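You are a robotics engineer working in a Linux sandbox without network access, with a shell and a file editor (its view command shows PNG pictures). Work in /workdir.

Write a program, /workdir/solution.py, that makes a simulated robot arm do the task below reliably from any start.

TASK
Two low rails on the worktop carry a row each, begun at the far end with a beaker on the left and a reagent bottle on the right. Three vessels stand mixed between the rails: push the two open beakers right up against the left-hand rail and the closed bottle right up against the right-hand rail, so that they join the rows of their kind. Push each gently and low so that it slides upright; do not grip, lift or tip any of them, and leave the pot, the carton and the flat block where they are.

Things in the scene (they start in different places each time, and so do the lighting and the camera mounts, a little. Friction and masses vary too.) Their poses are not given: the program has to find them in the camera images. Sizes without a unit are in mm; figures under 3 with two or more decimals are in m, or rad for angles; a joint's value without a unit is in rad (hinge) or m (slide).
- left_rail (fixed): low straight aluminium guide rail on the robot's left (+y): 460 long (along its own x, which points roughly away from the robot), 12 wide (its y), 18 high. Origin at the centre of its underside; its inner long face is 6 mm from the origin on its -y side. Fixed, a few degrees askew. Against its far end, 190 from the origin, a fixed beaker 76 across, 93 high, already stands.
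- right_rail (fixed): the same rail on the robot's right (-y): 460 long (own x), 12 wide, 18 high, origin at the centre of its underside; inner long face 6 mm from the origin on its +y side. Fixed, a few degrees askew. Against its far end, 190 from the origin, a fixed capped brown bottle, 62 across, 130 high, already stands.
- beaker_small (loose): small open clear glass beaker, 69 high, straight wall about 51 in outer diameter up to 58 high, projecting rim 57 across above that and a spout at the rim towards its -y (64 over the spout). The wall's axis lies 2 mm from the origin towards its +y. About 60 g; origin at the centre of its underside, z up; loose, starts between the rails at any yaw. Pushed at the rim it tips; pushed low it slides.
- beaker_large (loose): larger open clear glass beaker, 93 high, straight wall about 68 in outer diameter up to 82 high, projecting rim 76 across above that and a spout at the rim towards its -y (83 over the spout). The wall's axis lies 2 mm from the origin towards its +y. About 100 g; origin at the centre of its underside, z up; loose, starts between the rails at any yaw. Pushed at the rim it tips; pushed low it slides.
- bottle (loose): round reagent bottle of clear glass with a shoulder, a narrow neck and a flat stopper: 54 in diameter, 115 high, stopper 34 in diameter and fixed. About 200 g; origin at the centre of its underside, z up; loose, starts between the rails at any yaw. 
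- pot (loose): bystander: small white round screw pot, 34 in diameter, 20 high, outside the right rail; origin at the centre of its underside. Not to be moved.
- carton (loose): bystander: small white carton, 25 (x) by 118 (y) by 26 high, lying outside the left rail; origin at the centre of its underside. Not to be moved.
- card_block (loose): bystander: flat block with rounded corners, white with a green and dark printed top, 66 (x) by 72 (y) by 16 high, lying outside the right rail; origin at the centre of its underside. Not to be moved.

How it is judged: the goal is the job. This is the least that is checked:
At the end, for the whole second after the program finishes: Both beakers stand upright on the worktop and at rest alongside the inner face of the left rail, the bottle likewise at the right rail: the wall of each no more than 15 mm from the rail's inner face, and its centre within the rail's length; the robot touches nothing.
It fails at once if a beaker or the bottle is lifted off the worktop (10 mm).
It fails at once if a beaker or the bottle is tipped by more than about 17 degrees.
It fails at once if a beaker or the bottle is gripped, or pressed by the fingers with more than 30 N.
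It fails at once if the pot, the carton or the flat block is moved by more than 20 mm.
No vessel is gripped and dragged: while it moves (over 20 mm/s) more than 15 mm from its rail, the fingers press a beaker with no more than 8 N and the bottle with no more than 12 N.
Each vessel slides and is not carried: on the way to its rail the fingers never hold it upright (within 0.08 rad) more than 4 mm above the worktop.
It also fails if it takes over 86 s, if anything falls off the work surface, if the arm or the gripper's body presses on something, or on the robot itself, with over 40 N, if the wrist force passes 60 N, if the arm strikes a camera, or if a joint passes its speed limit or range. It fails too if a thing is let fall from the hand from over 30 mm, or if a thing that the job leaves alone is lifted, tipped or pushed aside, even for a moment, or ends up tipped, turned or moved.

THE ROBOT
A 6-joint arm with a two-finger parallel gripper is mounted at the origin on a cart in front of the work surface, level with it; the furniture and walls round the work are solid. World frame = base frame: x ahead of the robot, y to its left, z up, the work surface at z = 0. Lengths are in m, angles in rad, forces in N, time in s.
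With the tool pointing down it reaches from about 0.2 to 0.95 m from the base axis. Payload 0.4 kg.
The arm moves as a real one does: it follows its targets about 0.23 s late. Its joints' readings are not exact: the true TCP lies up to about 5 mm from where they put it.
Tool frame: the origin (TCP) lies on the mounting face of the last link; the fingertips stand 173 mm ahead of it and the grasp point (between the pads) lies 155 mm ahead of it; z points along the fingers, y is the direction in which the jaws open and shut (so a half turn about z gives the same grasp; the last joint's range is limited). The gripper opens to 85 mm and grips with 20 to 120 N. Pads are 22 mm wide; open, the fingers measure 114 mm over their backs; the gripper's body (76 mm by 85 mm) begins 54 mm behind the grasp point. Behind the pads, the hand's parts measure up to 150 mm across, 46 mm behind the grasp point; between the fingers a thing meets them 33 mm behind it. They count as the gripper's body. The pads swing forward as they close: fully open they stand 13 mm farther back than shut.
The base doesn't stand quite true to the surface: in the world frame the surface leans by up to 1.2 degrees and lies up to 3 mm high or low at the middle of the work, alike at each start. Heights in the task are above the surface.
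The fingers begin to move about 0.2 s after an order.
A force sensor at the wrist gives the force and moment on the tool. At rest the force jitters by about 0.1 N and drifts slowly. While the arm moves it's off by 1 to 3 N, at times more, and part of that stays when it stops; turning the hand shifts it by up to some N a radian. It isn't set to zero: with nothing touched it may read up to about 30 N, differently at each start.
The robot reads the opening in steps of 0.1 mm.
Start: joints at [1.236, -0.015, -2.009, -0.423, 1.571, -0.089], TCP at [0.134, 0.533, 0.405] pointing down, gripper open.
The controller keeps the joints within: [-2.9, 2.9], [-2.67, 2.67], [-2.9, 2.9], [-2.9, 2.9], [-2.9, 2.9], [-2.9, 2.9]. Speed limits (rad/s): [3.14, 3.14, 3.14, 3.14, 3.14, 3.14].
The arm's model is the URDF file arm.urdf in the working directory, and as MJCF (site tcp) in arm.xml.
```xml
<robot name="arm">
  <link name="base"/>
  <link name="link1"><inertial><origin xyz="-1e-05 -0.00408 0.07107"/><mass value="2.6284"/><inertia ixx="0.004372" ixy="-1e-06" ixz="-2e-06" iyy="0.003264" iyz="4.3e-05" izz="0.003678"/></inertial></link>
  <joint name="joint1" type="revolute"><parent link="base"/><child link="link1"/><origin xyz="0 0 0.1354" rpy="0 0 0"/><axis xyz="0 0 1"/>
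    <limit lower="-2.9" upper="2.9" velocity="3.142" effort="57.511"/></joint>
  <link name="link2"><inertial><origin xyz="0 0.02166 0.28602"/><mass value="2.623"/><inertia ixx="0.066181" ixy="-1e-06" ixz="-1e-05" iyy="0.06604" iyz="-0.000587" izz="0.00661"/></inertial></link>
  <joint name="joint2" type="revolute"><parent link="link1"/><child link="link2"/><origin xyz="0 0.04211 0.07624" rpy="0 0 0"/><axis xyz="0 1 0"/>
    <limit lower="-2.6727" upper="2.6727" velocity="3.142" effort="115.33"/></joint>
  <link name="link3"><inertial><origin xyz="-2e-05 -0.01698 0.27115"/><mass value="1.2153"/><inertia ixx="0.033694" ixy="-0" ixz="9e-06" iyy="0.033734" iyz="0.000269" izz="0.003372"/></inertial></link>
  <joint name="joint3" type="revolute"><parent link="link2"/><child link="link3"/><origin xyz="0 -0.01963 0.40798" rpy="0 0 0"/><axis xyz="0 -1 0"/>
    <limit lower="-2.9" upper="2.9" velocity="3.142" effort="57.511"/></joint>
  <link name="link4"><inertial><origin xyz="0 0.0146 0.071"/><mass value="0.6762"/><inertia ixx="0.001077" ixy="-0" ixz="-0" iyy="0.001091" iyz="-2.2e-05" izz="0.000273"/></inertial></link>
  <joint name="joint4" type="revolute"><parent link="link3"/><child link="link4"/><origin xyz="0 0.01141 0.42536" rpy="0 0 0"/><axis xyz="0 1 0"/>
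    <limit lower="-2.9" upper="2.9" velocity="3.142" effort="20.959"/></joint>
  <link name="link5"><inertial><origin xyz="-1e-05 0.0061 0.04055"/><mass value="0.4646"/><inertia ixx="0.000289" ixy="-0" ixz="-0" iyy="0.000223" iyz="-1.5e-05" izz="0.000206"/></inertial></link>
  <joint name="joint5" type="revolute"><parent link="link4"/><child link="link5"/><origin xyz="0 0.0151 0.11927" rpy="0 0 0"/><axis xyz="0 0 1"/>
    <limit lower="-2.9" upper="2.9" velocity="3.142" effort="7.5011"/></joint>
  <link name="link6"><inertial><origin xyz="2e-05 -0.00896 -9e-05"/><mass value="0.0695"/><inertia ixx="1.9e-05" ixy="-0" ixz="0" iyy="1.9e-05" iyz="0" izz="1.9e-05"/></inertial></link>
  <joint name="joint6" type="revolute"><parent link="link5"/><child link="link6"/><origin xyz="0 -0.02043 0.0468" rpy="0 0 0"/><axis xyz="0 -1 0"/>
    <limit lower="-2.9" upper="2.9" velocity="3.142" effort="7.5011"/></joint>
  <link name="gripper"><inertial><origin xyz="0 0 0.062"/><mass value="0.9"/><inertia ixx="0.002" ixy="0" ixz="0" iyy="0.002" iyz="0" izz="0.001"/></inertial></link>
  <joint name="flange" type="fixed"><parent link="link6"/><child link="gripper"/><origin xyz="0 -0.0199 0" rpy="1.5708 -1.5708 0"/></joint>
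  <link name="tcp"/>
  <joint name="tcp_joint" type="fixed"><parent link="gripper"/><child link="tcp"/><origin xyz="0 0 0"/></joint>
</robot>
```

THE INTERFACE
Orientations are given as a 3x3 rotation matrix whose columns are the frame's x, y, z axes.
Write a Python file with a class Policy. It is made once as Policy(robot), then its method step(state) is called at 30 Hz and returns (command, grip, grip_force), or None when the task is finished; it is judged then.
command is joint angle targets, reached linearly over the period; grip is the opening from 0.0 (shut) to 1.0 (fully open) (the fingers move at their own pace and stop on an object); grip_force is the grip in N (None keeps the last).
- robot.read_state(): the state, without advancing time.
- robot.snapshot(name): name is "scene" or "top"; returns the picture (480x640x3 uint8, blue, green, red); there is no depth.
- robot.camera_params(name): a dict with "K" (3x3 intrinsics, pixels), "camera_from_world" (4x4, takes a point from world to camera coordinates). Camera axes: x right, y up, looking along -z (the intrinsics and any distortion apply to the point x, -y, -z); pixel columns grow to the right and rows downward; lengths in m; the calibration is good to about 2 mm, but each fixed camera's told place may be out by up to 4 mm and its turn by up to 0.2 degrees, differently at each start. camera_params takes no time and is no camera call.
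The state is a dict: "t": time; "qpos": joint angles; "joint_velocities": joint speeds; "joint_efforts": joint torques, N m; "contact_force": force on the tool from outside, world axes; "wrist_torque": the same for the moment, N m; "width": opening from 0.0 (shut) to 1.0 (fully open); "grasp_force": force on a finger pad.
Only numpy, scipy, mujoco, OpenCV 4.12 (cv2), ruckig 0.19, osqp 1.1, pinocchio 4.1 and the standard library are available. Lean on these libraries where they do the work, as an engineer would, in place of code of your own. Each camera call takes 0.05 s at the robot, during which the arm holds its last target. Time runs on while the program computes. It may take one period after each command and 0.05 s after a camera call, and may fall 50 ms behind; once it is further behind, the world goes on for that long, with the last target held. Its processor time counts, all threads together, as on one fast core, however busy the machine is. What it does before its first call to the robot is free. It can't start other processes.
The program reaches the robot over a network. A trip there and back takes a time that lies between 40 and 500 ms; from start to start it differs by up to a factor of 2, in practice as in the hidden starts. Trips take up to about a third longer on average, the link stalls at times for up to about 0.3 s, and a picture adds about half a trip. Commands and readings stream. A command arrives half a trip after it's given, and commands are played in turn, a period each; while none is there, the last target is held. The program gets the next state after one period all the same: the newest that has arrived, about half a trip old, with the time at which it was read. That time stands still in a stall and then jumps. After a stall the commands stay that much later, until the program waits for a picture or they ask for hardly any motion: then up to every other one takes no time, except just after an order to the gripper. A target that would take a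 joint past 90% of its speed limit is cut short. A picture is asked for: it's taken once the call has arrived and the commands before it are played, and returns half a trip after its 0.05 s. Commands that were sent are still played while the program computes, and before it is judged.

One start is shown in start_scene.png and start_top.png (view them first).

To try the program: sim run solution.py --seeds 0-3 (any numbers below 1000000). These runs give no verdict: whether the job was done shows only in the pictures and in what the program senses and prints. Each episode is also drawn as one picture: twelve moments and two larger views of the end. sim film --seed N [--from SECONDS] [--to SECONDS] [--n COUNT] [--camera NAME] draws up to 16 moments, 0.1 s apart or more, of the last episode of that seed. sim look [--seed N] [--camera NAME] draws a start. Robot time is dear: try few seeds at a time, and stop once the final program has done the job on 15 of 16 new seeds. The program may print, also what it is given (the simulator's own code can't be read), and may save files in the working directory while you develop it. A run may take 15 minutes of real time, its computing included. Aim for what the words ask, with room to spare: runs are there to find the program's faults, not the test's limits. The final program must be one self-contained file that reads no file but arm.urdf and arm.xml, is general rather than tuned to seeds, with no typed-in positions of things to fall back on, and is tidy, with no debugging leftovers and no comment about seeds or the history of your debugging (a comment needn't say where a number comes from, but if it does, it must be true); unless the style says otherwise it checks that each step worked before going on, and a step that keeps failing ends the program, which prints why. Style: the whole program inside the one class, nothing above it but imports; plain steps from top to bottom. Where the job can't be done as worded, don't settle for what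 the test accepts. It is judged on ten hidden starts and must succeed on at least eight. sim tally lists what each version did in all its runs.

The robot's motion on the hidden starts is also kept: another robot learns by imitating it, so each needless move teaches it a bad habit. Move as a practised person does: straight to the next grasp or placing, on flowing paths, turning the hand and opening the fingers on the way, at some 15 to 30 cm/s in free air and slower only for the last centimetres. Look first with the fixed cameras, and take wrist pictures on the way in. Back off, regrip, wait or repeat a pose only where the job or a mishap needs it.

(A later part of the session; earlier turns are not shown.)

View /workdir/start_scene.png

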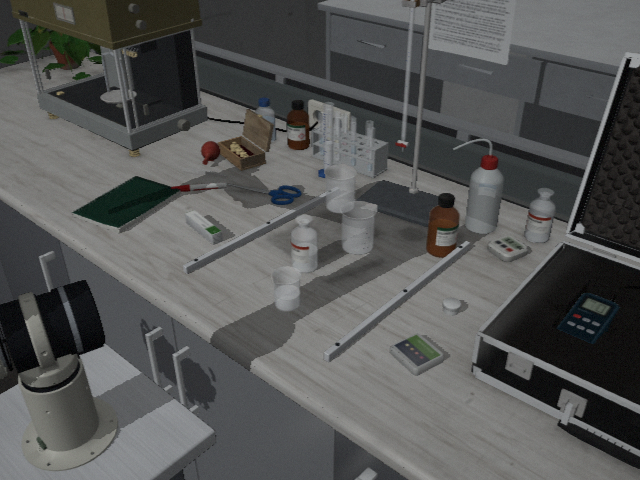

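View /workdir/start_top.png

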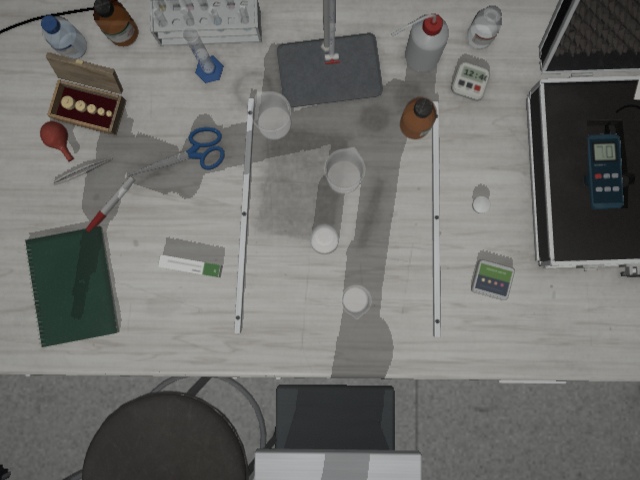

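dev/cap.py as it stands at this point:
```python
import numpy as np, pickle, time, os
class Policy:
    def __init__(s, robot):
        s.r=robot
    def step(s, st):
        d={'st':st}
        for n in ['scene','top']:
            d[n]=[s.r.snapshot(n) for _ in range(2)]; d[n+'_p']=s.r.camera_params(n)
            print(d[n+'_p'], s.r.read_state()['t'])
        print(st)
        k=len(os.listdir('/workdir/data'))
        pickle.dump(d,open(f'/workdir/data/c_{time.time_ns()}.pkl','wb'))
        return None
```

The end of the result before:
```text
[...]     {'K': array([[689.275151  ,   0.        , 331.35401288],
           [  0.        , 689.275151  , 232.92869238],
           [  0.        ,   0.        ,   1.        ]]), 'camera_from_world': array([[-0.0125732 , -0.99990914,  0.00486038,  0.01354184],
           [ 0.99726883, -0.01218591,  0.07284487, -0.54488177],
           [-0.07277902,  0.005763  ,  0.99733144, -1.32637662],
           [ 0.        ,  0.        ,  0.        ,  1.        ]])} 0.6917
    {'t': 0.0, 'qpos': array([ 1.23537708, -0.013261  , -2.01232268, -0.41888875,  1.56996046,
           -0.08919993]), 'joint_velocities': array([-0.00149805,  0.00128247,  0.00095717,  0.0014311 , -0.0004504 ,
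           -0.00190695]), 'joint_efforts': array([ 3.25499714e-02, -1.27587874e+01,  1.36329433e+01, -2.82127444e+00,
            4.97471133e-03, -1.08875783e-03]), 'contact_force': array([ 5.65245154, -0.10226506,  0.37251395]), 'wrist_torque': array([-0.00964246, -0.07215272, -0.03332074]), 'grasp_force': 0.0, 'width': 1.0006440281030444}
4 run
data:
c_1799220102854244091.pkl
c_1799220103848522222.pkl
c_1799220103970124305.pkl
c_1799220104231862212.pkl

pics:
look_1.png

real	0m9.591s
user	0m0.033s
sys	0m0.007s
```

```bash
cd /workdir; sed -i '/print/d' dev/cap.py; sed -i 's/for _ in range(2)/for _ in range(1)/' dev/cap.py; sim run dev/cap.py --seeds 4-23 | grep -v peaks | tail -3; cat > dev/common.py <<'E'
import pickle,glob,numpy as np,cv2
def load():
    return [pickle.load(open(f,'rb')) for f in sorted(glob.glob('/workdir/data/c_*.pkl'))]
def rect(img,p,z=0,x=(0.25,0.9),y=(-0.35,0.35),res=0.001):
    X,Y=np.meshgrid(np.arange(x[1],x[0],-res),np.arange(y[1],y[0],-res),indexing='ij')
    P=np.stack([X,Y,0*X+z,0*X+1],-1)@p['camera_from_world'].T
    K=p['K'];u=K[0,0]*P[...,0]/-P[...,2]+K[0,2];v=K[1,1]*-P[...,1]/-P[...,2]+K[1,2]
    return cv2.remap(img,u.astype('f4'),v.astype('f4'),cv2.INTER_CUBIC)
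E
cd dev; python -c "
from common import *
D=load();print(len(D))
d=D[0]
for n in ['top','scene']: print((d[n][0].astype(float)-d[n][1])[150:300,250:400].std((0,1))/1.414)
for k in range(2):
  T=[cv2.resize(d['top'][0][60:370,190:490],None,fx=1.6,fy=1.6,interpolation=cv2.INTER_CUBIC) for d in D[k*12:k*12+12]]
  cv2.imwrite(f'/tmp/t{k}.png',np.vstack([np.hstack(T[i:i+4]) for i in (0,4,8)]))
  T=[cv2.resize(d['scene'][0][130:380,170:490],None,fx=1.55,fy=1.55,interpolation=cv2.INTER_CUBIC) for d in D[k*12:k*12+12]]
  cv2.imwrite(f'/tmp/s{k}.png',np.vstack([np.hstack(T[i:i+4]) for i in (0,4,8)]))
"
```

View /tmp/t0.png

View /tmp/s0.png

View /tmp/t1.png

View /tmp/s1.png

```text
seed 22: ran (1.77 s)
seed 23: ran (1.84 s)
20 run
24
[0.57178214 0.56846865 0.56630102]
[1.8426352  1.84798973 1.82286194]
```

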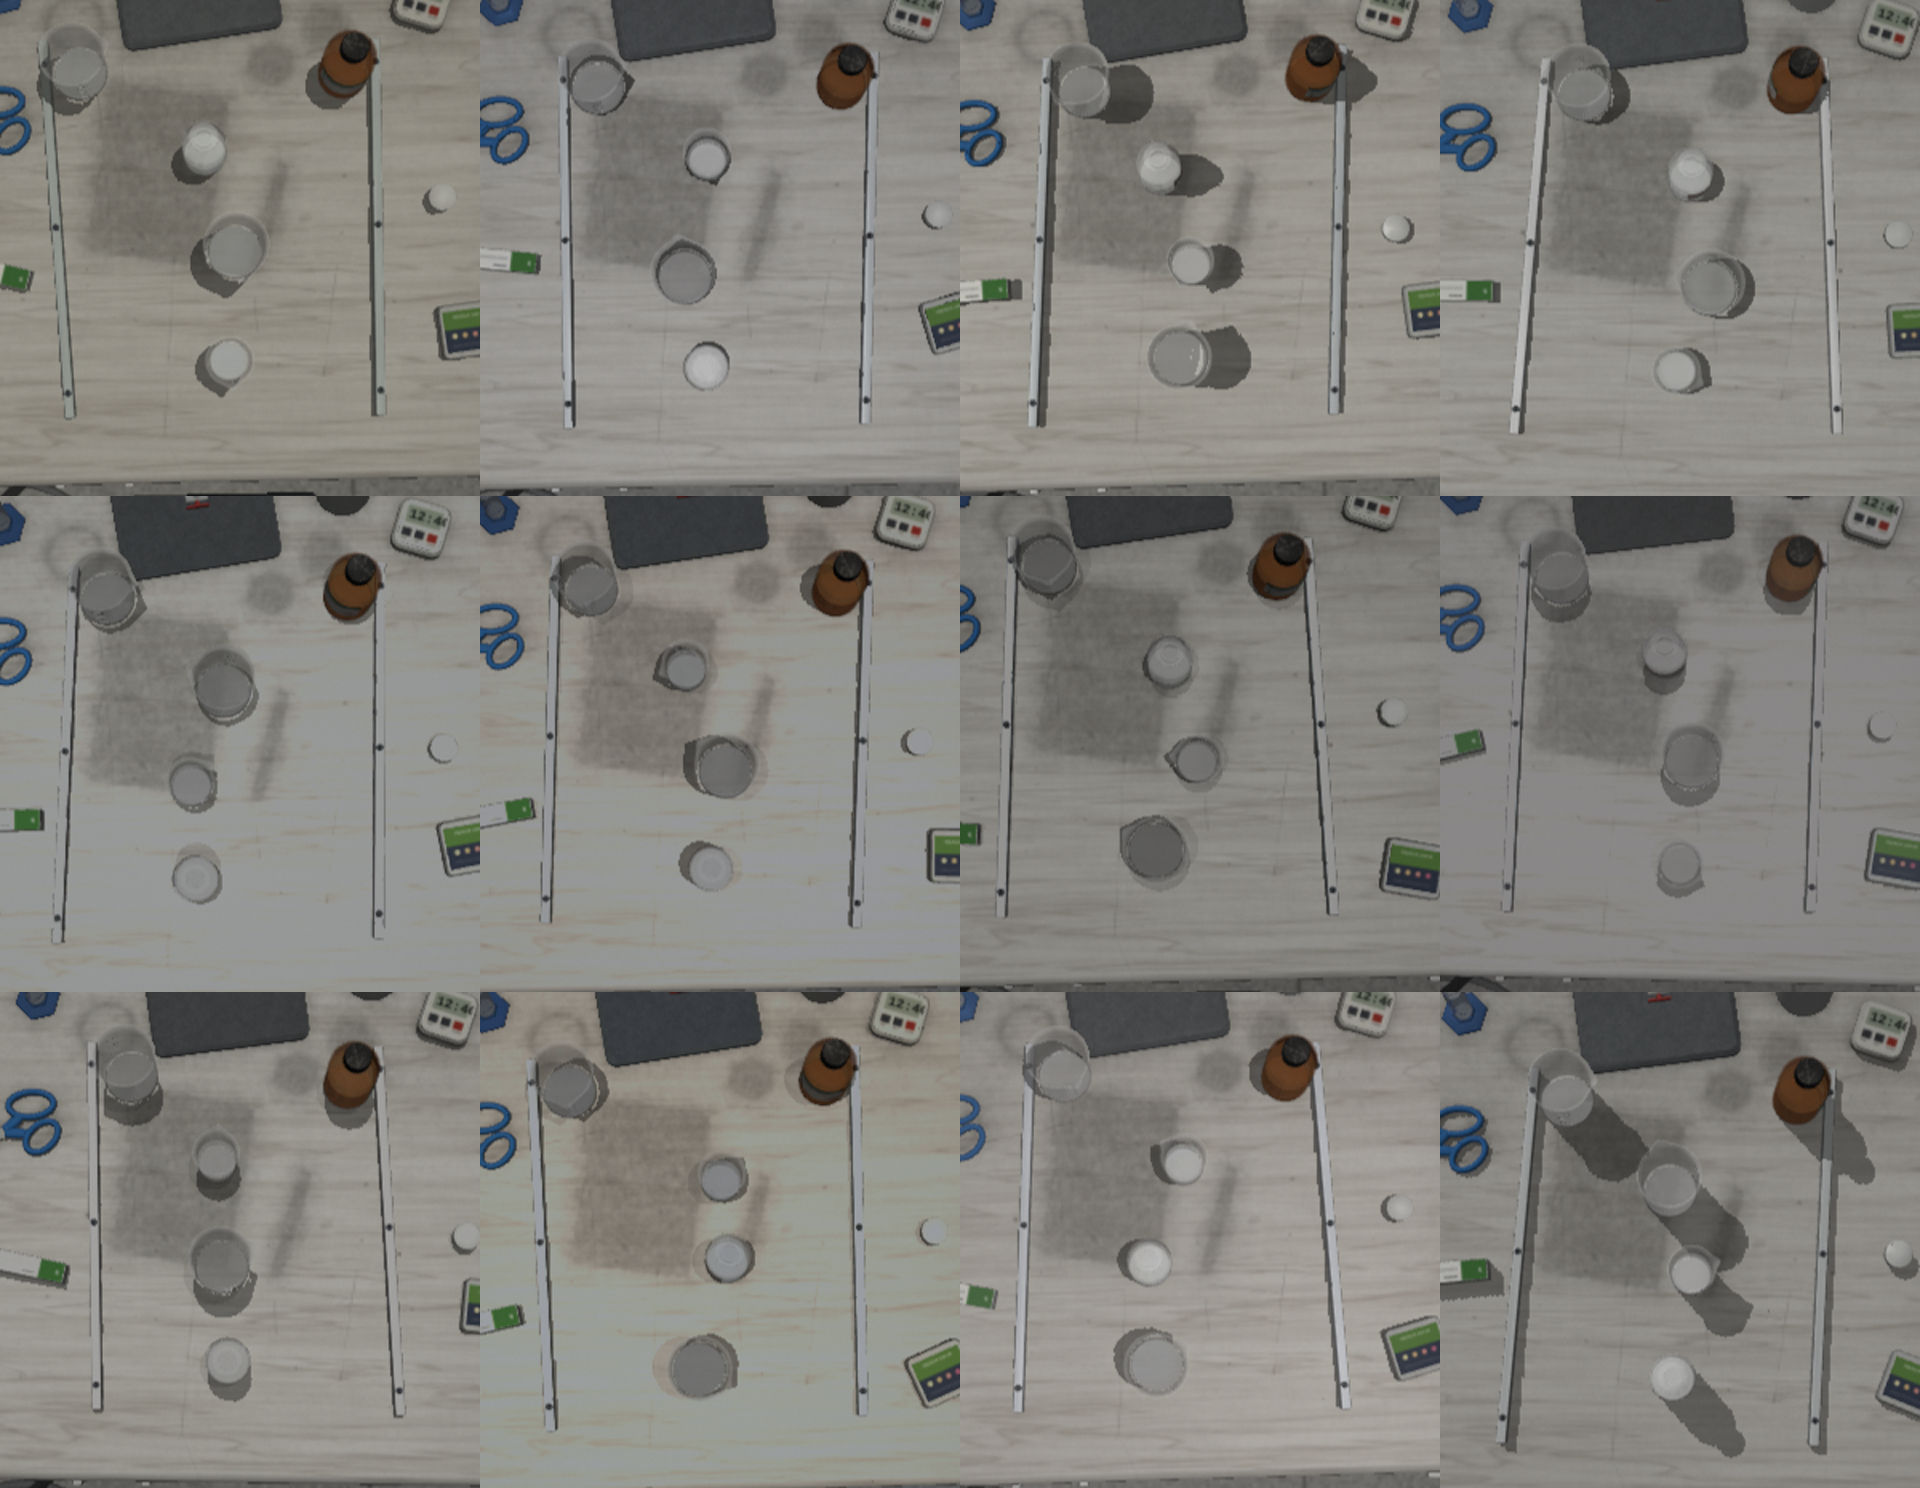

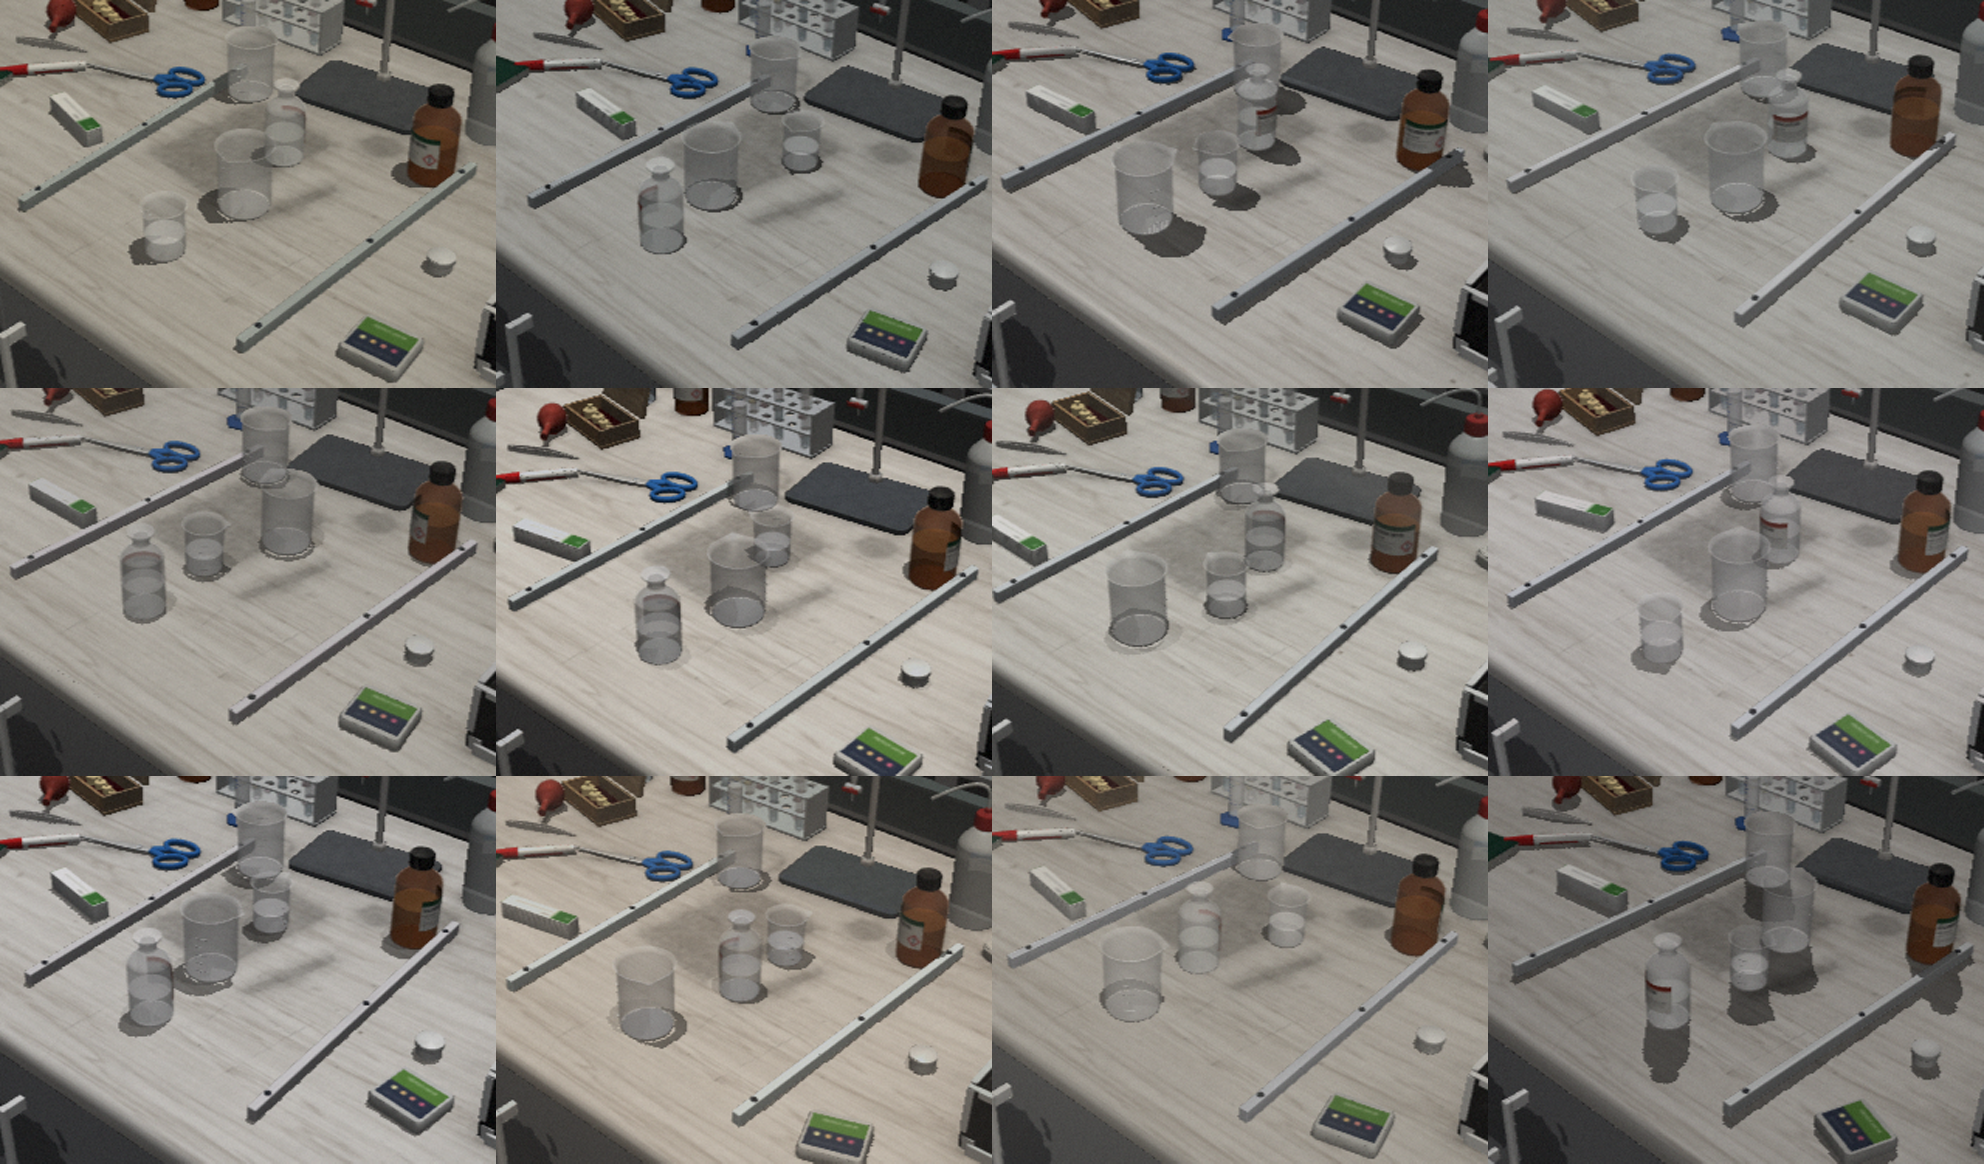

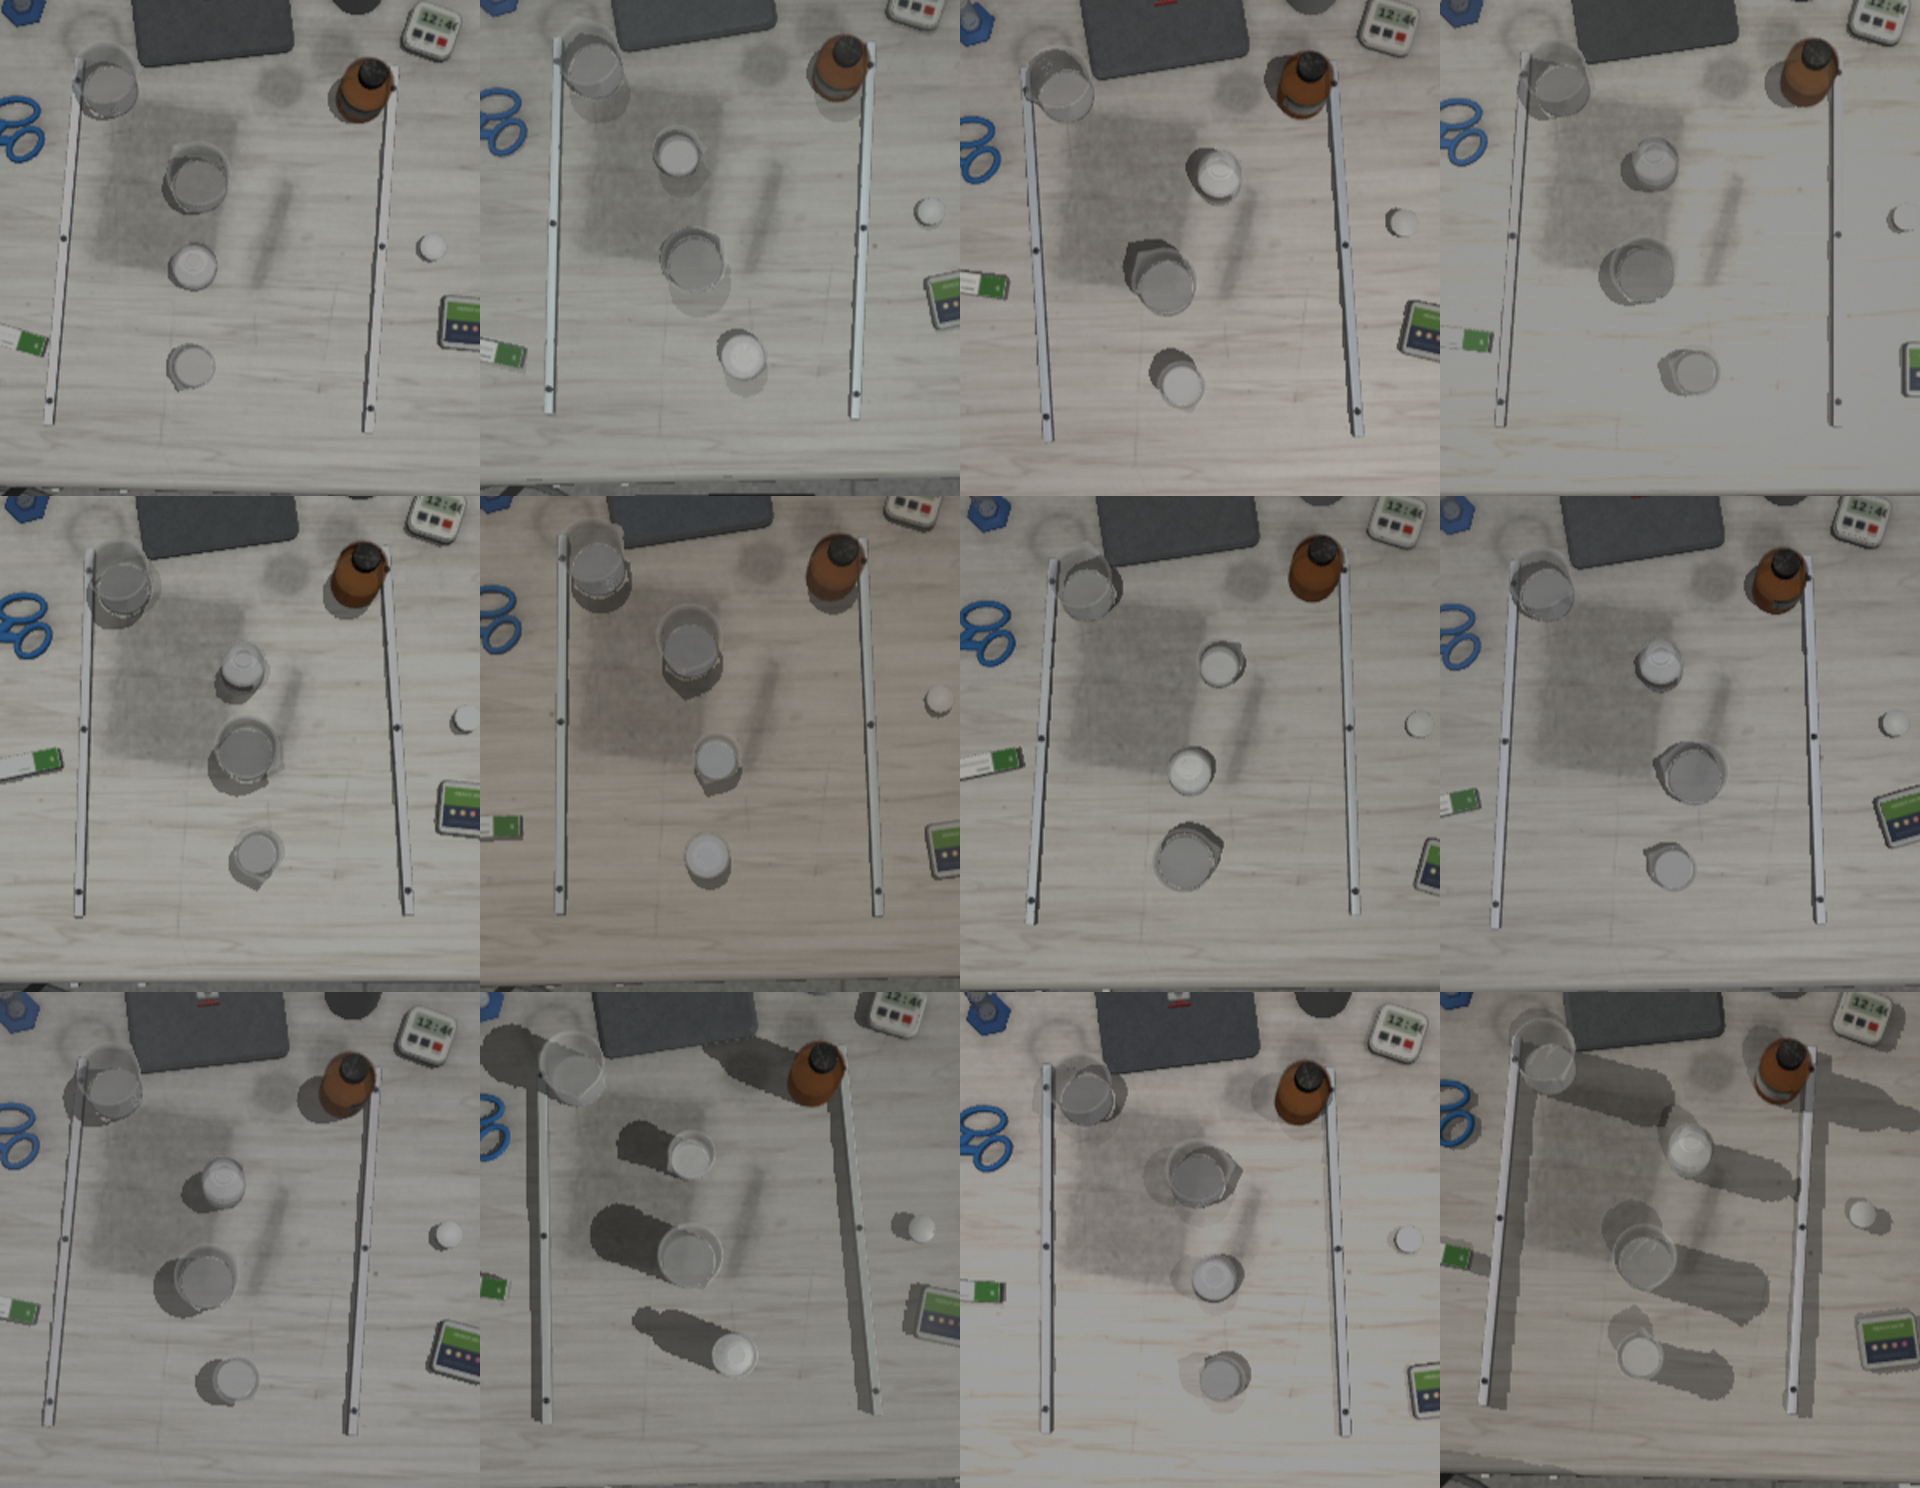

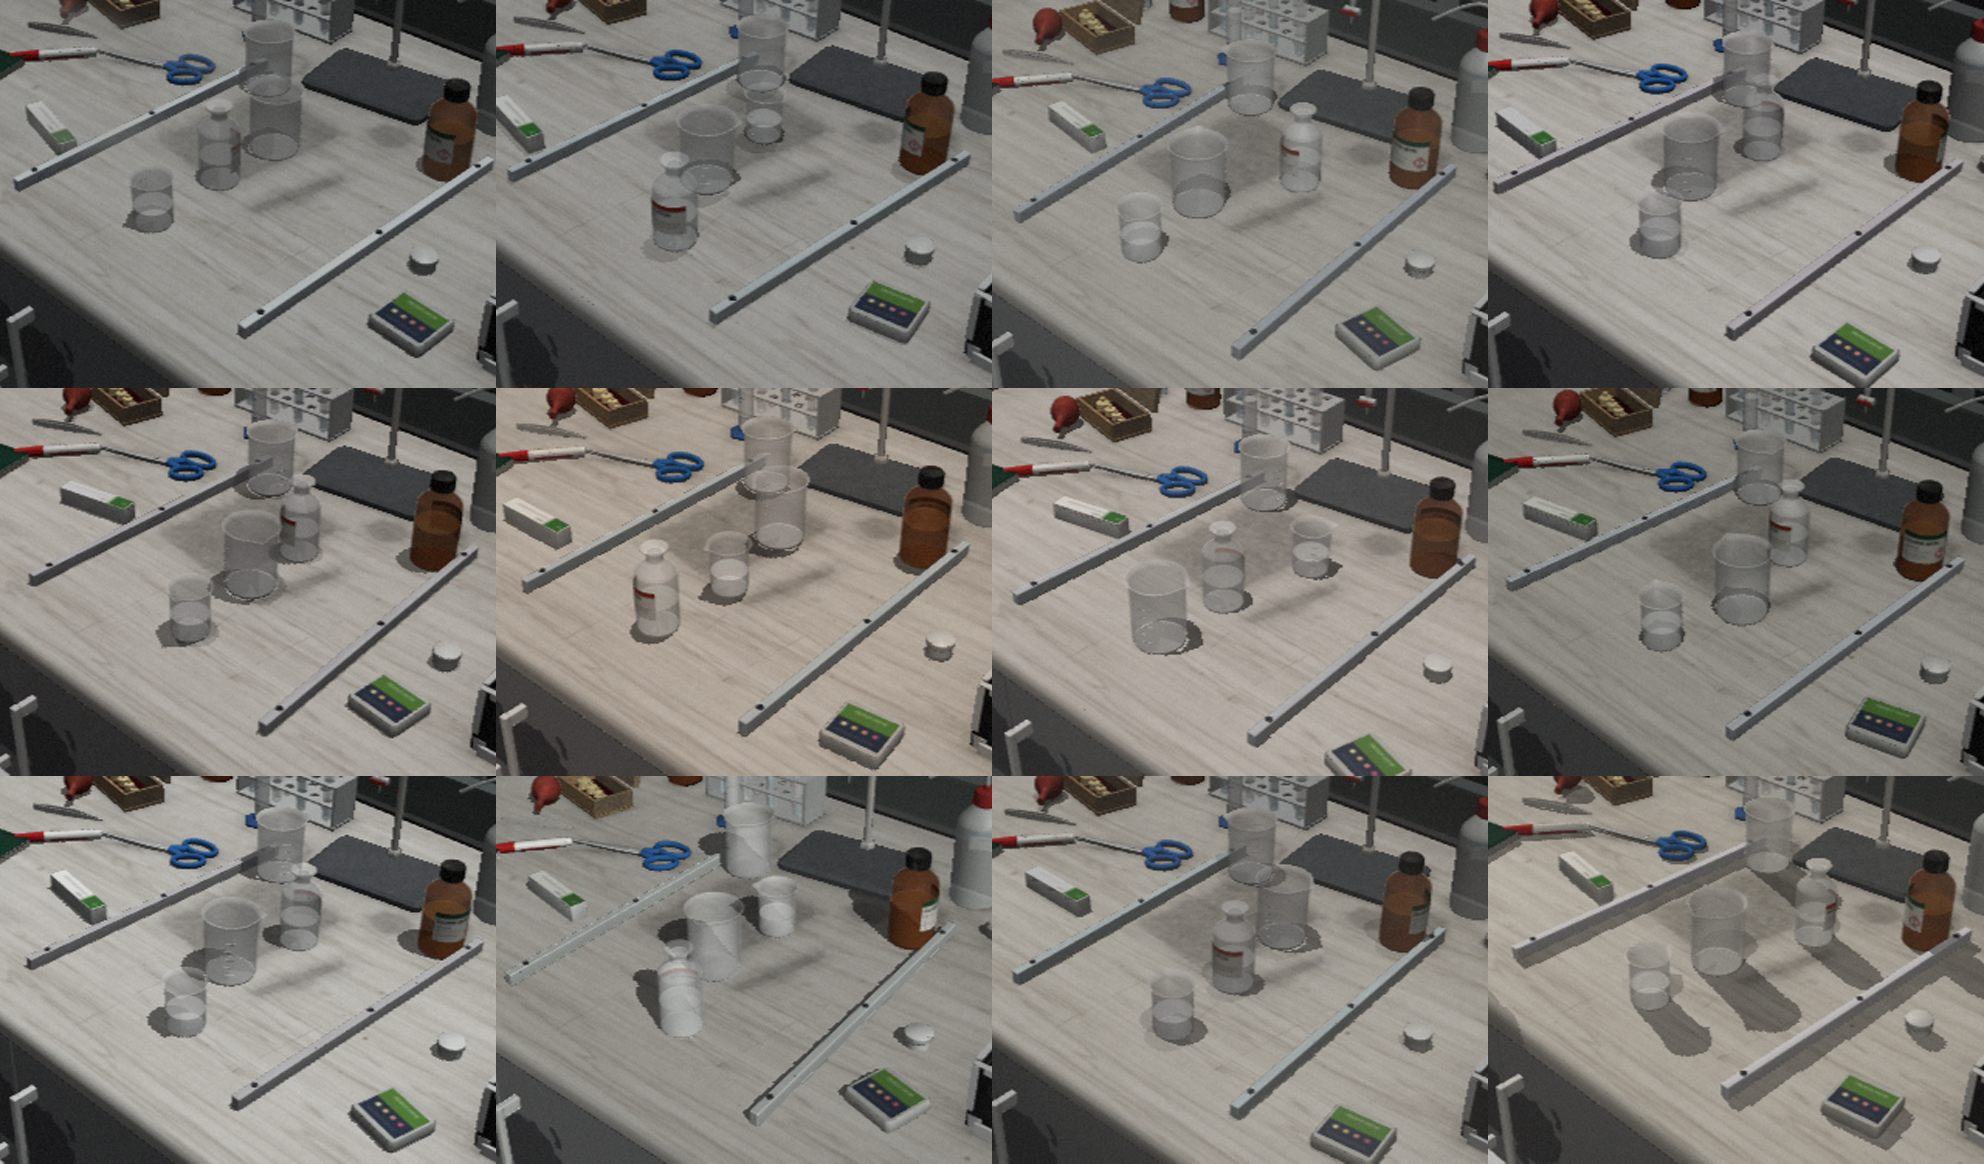

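```bash
cd /workdir/dev; cat > screws.py <<'E'
from common import *
from scipy import ndimage as ni
def proj(p,P):
    T=p['camera_from_world'];c=(P@T[:3,:3].T+T[:3,3])*[1,-1,-1];u=c@p['K'].T;return u[...,:2]/u[...,2:]
def ray(p,uv):
    T=p['camera_from_world'];o=-T[:3,:3].T@T[:3,3]
    d=(np.c_[uv,np.ones(len(uv))]@np.linalg.inv(p['K']).T*[1,-1,-1])@T[:3,:3];return o,d
def back(p,uv,z):
    o,d=ray(p,uv);return o+d*((z-o[2])/d[:,2])[:,None]
def blobs(img):
    g=np.log(img.astype('f4').mean(2)+8)
    g=cv2.GaussianBlur(g,(0,0),1.2)
    xx=cv2.Sobel(g,-1,2,0)/4;yy=cv2.Sobel(g,-1,0,2)/4;xy=cv2.Sobel(g,-1,1,1)/4
    l=(xx+yy)/2-np.hypot((xx-yy)/2,xy)
    v,u=np.nonzero((l==cv2.dilate(l,np.ones((5,5))))&(l>0.015))
    k=(u>2)&(u<637)&(v>2)&(v<477);u=u[k];v=v[k]
    du=(l[v,u-1]-l[v,u+1])/(2*(l[v,u-1]+l[v,u+1]-2*l[v,u]));dv=(l[v-1,u]-l[v+1,u])/(2*(l[v-1,u]+l[v+1,u]-2*l[v,u]))
    return np.c_[u+du,v+dv],l[v,u]
if __name__=='__main__':
  A=[]
  for i,d in enumerate(load()):
    uv,s=blobs(d['top'][0]);P=back(d['top_p'],uv,.018)
    uv2,s2=blobs(d['scene'][0]);P2=back(d['scene_p'],uv2,.018)
    for side in(1,-1):
        k=np.nonzero((P[:,1]*side>.12)&(P[:,1]*side<.28)&(P[:,0]>.3)&(P[:,0]<.65))[0]
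        best=max(((min(s[a],s[b]),a,b) for a in k for b in k if abs(np.linalg.norm(P[b]-P[a])-.2)<.008 and P[b,0]-P[a,0]>.19),default=None)
        _,a,b=best;o=[]
        for j in(a,b):
            m=np.argmax(s2*(np.linalg.norm(P2-P[j],axis=1)<.025))
            o1,d1=ray(d['top_p'],uv[[j]]);o2,d2=ray(d['scene_p'],uv2[[m]])
            t=np.linalg.lstsq(np.c_[d1[0],-d2[0]],o2-o1,rcond=None)[0];X=o1+t[0]*d1[0];Y=o2+t[1]*d2[0]
            o+=[f'{(X*1e3).round(1)} miss {np.linalg.norm(X-Y)*1e3:.1f} s {s[j]:.3f} {s2[m]:.3f}'];A.append(np.r_[i,X])
        print(i,side,o,round(np.linalg.norm(P[b]-P[a])*1e3,1),round(np.degrees(np.arctan2(*(P[b]-P[a])[1::-1])),1))
  A=np.array(A);C=[]
  for i in range(int(A[-1,0])+1):
    a=A[A[:,0]==i];C.append(np.linalg.lstsq(np.c_[np.ones(4),a[:,1]-.55,a[:,2]],a[:,3]-.018,rcond=None)[0])
  print(np.round(C,4),np.median(C,0),np.mean(C,0),np.std(C,0))
E
python screws.py
```

```text
0 1 ['[398.2 191.   15.6] miss 5.8 s 0.131 0.152', '[597.5 203.5  16.4] miss 6.2 s 0.107 0.109'] 199.4 3.6
0 -1 ['[ 394.9 -183.7   17.4] miss 5.4 s 0.144 0.172', '[ 593.9 -185.9   18.2] miss 5.9 s 0.123 0.141'] 199.0 -0.7
1 1 ['[393.6 177.8  14.5] miss 2.4 s 0.091 0.197', '[592.9 180.4  15.9] miss 2.6 s 0.124 0.079'] 199.0 0.8
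1 -1 ['[ 393.6 -184.6   21.3] miss 3.0 s 0.150 0.172', '[ 594.2 -193.5   20.6] miss 3.8 s 0.125 0.188'] 201.2 -2.5
2 1 ['[400.  198.2  13.9] miss 5.6 s 0.101 0.129', '[599.8 186.7  15.3] miss 5.2 s 0.110 0.089'] 199.6 -3.2
2 -1 ['[ 405.  -170.3   17.5] miss 5.5 s 0.111 0.191', '[ 604.9 -182.7   18.3] miss 5.9 s 0.117 0.149'] 200.3 -3.6
3 1 ['[406.3 198.6  15.5] miss 1.8 s 0.118 0.103', '[605.9 184.2  15.8] miss 1.1 s 0.121 0.084'] 199.8 -4.1
3 -1 ['[ 407.4 -185.8   17.6] miss 1.1 s 0.147 0.144', '[ 607.4 -180.    17.5] miss 1.1 s 0.125 0.133'] 200.0 1.7
4 1 ['[404.3 203.   14.8] miss 0.2 s 0.133 0.101', '[603.  190.1  16. ] miss 0.6 s 0.147 0.104'] 198.8 -3.7
4 -1 ['[ 397.3 -180.    18.8] miss 1.6 s 0.125 0.134', '[ 596.1 -190.    20. ] miss 1.3 s 0.126 0.142'] 199.3 -2.9
5 1 ['[404.8 202.6  14.7] miss 0.8 s 0.095 0.175', '[604.3 196.   15.3] miss 0.1 s 0.152 0.108'] 199.2 -1.9
5 -1 ['[ 392.8 -177.4   18.7] miss 1.1 s 0.141 0.225', '[ 592.6 -184.6   15.7] miss 5.6 s 0.086 0.156'] 199.6 -1.9
6 1 ['[403.4 206.4  12.1] miss 1.1 s 0.188 0.124', '[603.  198.9  12.9] miss 0.5 s 0.149 0.091'] 199.0 -2.1
6 -1 ['[ 398.8 -190.3   15.8] miss 3.1 s 0.157 0.171', '[ 598.5 -180.8   15.8] miss 2.2 s 0.157 0.126'] 199.6 2.7
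7 1 ['[401.  187.3  19.2] miss 1.0 s 0.094 0.156', '[600.8 184.3  20.1] miss 1.1 s 0.078 0.097'] 200.1 -0.8
7 -1 ['[ 409.1 -182.9   23.4] miss 2.1 s 0.099 0.152', '[ 608.5 -187.4   23.5] miss 2.6 s 0.108 0.144'] 200.2 -1.3
8 1 ['[411.9 179.1  15.1] miss 7.0 s 0.131 0.145', '[610.9 185.9  16.9] miss 5.7 s 0.155 0.117'] 198.9 2.0
8 -1 ['[ 408.7 -190.1   17.8] miss 5.8 s 0.133 0.200', '[ 608.6 -178.6   19.3] miss 5.3 s 0.135 0.181'] 200.3 3.3
9 1 ['[396.8 191.3  18. ] miss 2.6 s 0.113 0.136', '[596.  199.   19.4] miss 2.8 s 0.146 0.089'] 199.4 2.3
9 -1 ['[ 404.8 -188.    22.9] miss 2.4 s 0.125 0.153', '[ 603.6 -191.6   23.7] miss 2.0 s 0.162 0.153'] 199.7 -1.1
10 1 ['[408.8 194.2  19.2] miss 0.4 s 0.094 0.126', '[607.1 184.   20.4] miss 1.0 s 0.111 0.091'] 198.9 -2.9
10 -1 ['[ 400.8 -203.9   21.7] miss 0.9 s 0.096 0.132', '[ 599.8 -194.4   22.2] miss 1.3 s 0.117 0.128'] 199.8 2.7
11 1 ['[389.3 201.6  13.7] miss 0.1 s 0.125 0.111', '[588.7 188.6  14.1] miss 0.5 s 0.141 0.096'] 199.3 -3.7
11 -1 ['[ 389.1 -169.8   18.1] miss 0.6 s 0.133 0.151', '[ 588.5 -180.2   18.2] miss 0.2 s 0.127 0.163'] 199.8 -3.0
12 1 ['[396.8 211.8  11.1] miss 2.9 s 0.128 0.138', '[596.9 202.3  11.8] miss 3.1 s 0.152 0.093'] 199.4 -2.7
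12 -1 ['[ 397.8 -181.4   15.2] miss 3.3 s 0.135 0.196', '[ 597.  -192.7   16.2] miss 3.5 s 0.113 0.197'] 199.3 -3.3
13 1 ['[407.8 205.2  13.9] miss 1.2 s 0.084 0.130', '[608.2 197.8  15. ] miss 1.8 s 0.122 0.100'] 200.0 -2.1
13 -1 ['[ 395.2 -165.2   18.4] miss 2.6 s 0.111 0.206', '[ 594.7 -178.9   18.8] miss 1.8 s 0.122 0.179'] 200.1 -3.9
14 1 ['[403.7 180.6  17.2] miss 1.1 s 0.166 0.101', '[602.3 190.6  18.6] miss 1.5 s 0.156 0.104'] 198.9 2.9
14 -1 ['[ 401.6 -190.    20. ] miss 0.3 s 0.141 0.122', '[ 600.7 -183.4   21.1] miss 1.0 s 0.143 0.113'] 199.7 1.8
15 1 ['[402.3 212.3  15.1] miss 5.4 s 0.100 0.137', '[602.5 199.2  15.3] miss 5.4 s 0.077 0.115'] 200.3 -3.7
15 -1 ['[ 400.3 -190.7   17.1] miss 3.7 s 0.089 0.195', '[ 600.6 -195.1   16.7] miss 3.9 s 0.087 0.161'] 200.2 -1.2
16 1 ['[399.6 188.3  20.5] miss 1.2 s 0.121 0.125', '[598.5 184.1  20.5] miss 0.9 s 0.126 0.119'] 199.3 -1.2
16 -1 ['[ 400.2 -212.1   24.5] miss 0.9 s 0.143 0.196', '[ 599.1 -202.1   24. ] miss 1.5 s 0.103 0.164'] 200.1 2.9
17 1 ['[402.2 187.   16.5] miss 1.7 s 0.111 0.158', '[601.6 183.4  17.1] miss 1.4 s 0.111 0.141'] 199.3 -1.0
17 -1 ['[ 392.4 -192.8   21.1] miss 1.5 s 0.124 0.197', '[ 590.9 -189.5   22. ] miss 1.2 s 0.105 0.186'] 199.1 0.9
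18 1 ['[400.7 209.9  12. ] miss 5.2 s 0.112 0.106', '[599.5 198.9  12. ] miss 6.2 s 0.133 0.101'] 198.3 -3.2
18 -1 ['[ 408.7 -186.1   14. ] miss 4.5 s 0.141 0.124', '[ 609.2 -183.3   13.3] miss 5.4 s 0.120 0.121'] 199.8 0.8
19 1 ['[400.6 217.1   6.3] miss 2.3 s 0.127 0.139', '[601.3 204.7   6.2] miss 2.4 s 0.112 0.135'] 199.3 -3.5
19 -1 ['[ 398.9 -181.6   10.7] miss 2.3 s 0.100 0.194', '[ 600.1 -179.4    9.9] miss 1.8 s 0.164 0.164'] 200.0 0.6
20 1 ['[408.  207.1  19.4] miss 1.5 s 0.065 0.157', '[607.  195.8  21.5] miss 0.1 s 0.076 0.105'] 199.7 -3.2
20 -1 ['[ 405.1 -163.7   21.8] miss 0.0 s 0.106 0.167', '[ 604.6 -174.7   23.5] miss 0.1 s 0.111 0.137'] 200.5 -3.2
21 1 ['[394.9 182.3  19.1] miss 0.4 s 0.143 0.158', '[594.5 183.3  19.7] miss 0.2 s 0.105 0.122'] 199.8 0.3
21 -1 ['[ 398.  -217.    22.5] miss 1.8 s 0.080 0.140', '[ 597.4 -203.    22.8] miss 1.4 s 0.078 0.109'] 200.6 4.0
22 1 ['[397.5 178.3  11.9] miss 1.5 s 0.110 0.138', '[597.6 182.2  11.8] miss 1.8 s 0.124 0.071'] 199.2 1.1
22 -1 ['[ 398.3 -189.7   15.8] miss 3.5 s 0.156 0.124', '[ 598.8 -180.6   15.9] miss 3.8 s 0.126 0.094'] 200.3 2.6
23 1 ['[405.2 201.9  16.3] miss 2.9 s 0.144 0.100', '[604.8 190.3  17.1] miss 3.4 s 0.155 0.069'] 199.8 -3.3
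23 -1 ['[ 403.2 -174.1   19.4] miss 1.7 s 0.160 0.156', '[ 602.8 -182.5   20.1] miss 2.3 s 0.138 0.122'] 200.1 -2.5
[[-0.0008  0.004  -0.0048]
 [ 0.0001  0.0013 -0.0154]
 [-0.0014  0.0048 -0.0089]
 [-0.0014  0.0005 -0.0052]
 [-0.0003  0.0054 -0.0106]
 [-0.0022 -0.0063 -0.0055]
 [-0.0037  0.0019 -0.0085]
 [ 0.0037  0.0025 -0.0102]
 [-0.0004  0.0085 -0.0069]
 [ 0.0033  0.0056 -0.0117]
 [ 0.003   0.0043 -0.0056]
 [-0.0018  0.0005 -0.0117]
 [-0.0041  0.004  -0.0108]
 [-0.0012  0.0032 -0.0111]
 [ 0.0015  0.0066 -0.0071]
 [-0.002  -0.0008 -0.0043]
 [ 0.0042 -0.001  -0.0095]
 [ 0.0013  0.0039 -0.0127]
 [-0.0052 -0.0021 -0.0042]
 [-0.0097 -0.0025 -0.0104]
 [ 0.0041  0.0092 -0.006 ]
 [ 0.0031  0.0027 -0.0082]
 [-0.0042  0.0004 -0.0109]
 [ 0.0004  0.0033 -0.0082]] [-0.00060813  0.0029814  -0.00869526] [-0.00056625  0.00249404 -0.00869632] [0.0032982  0.00348728 0.00291927]
```

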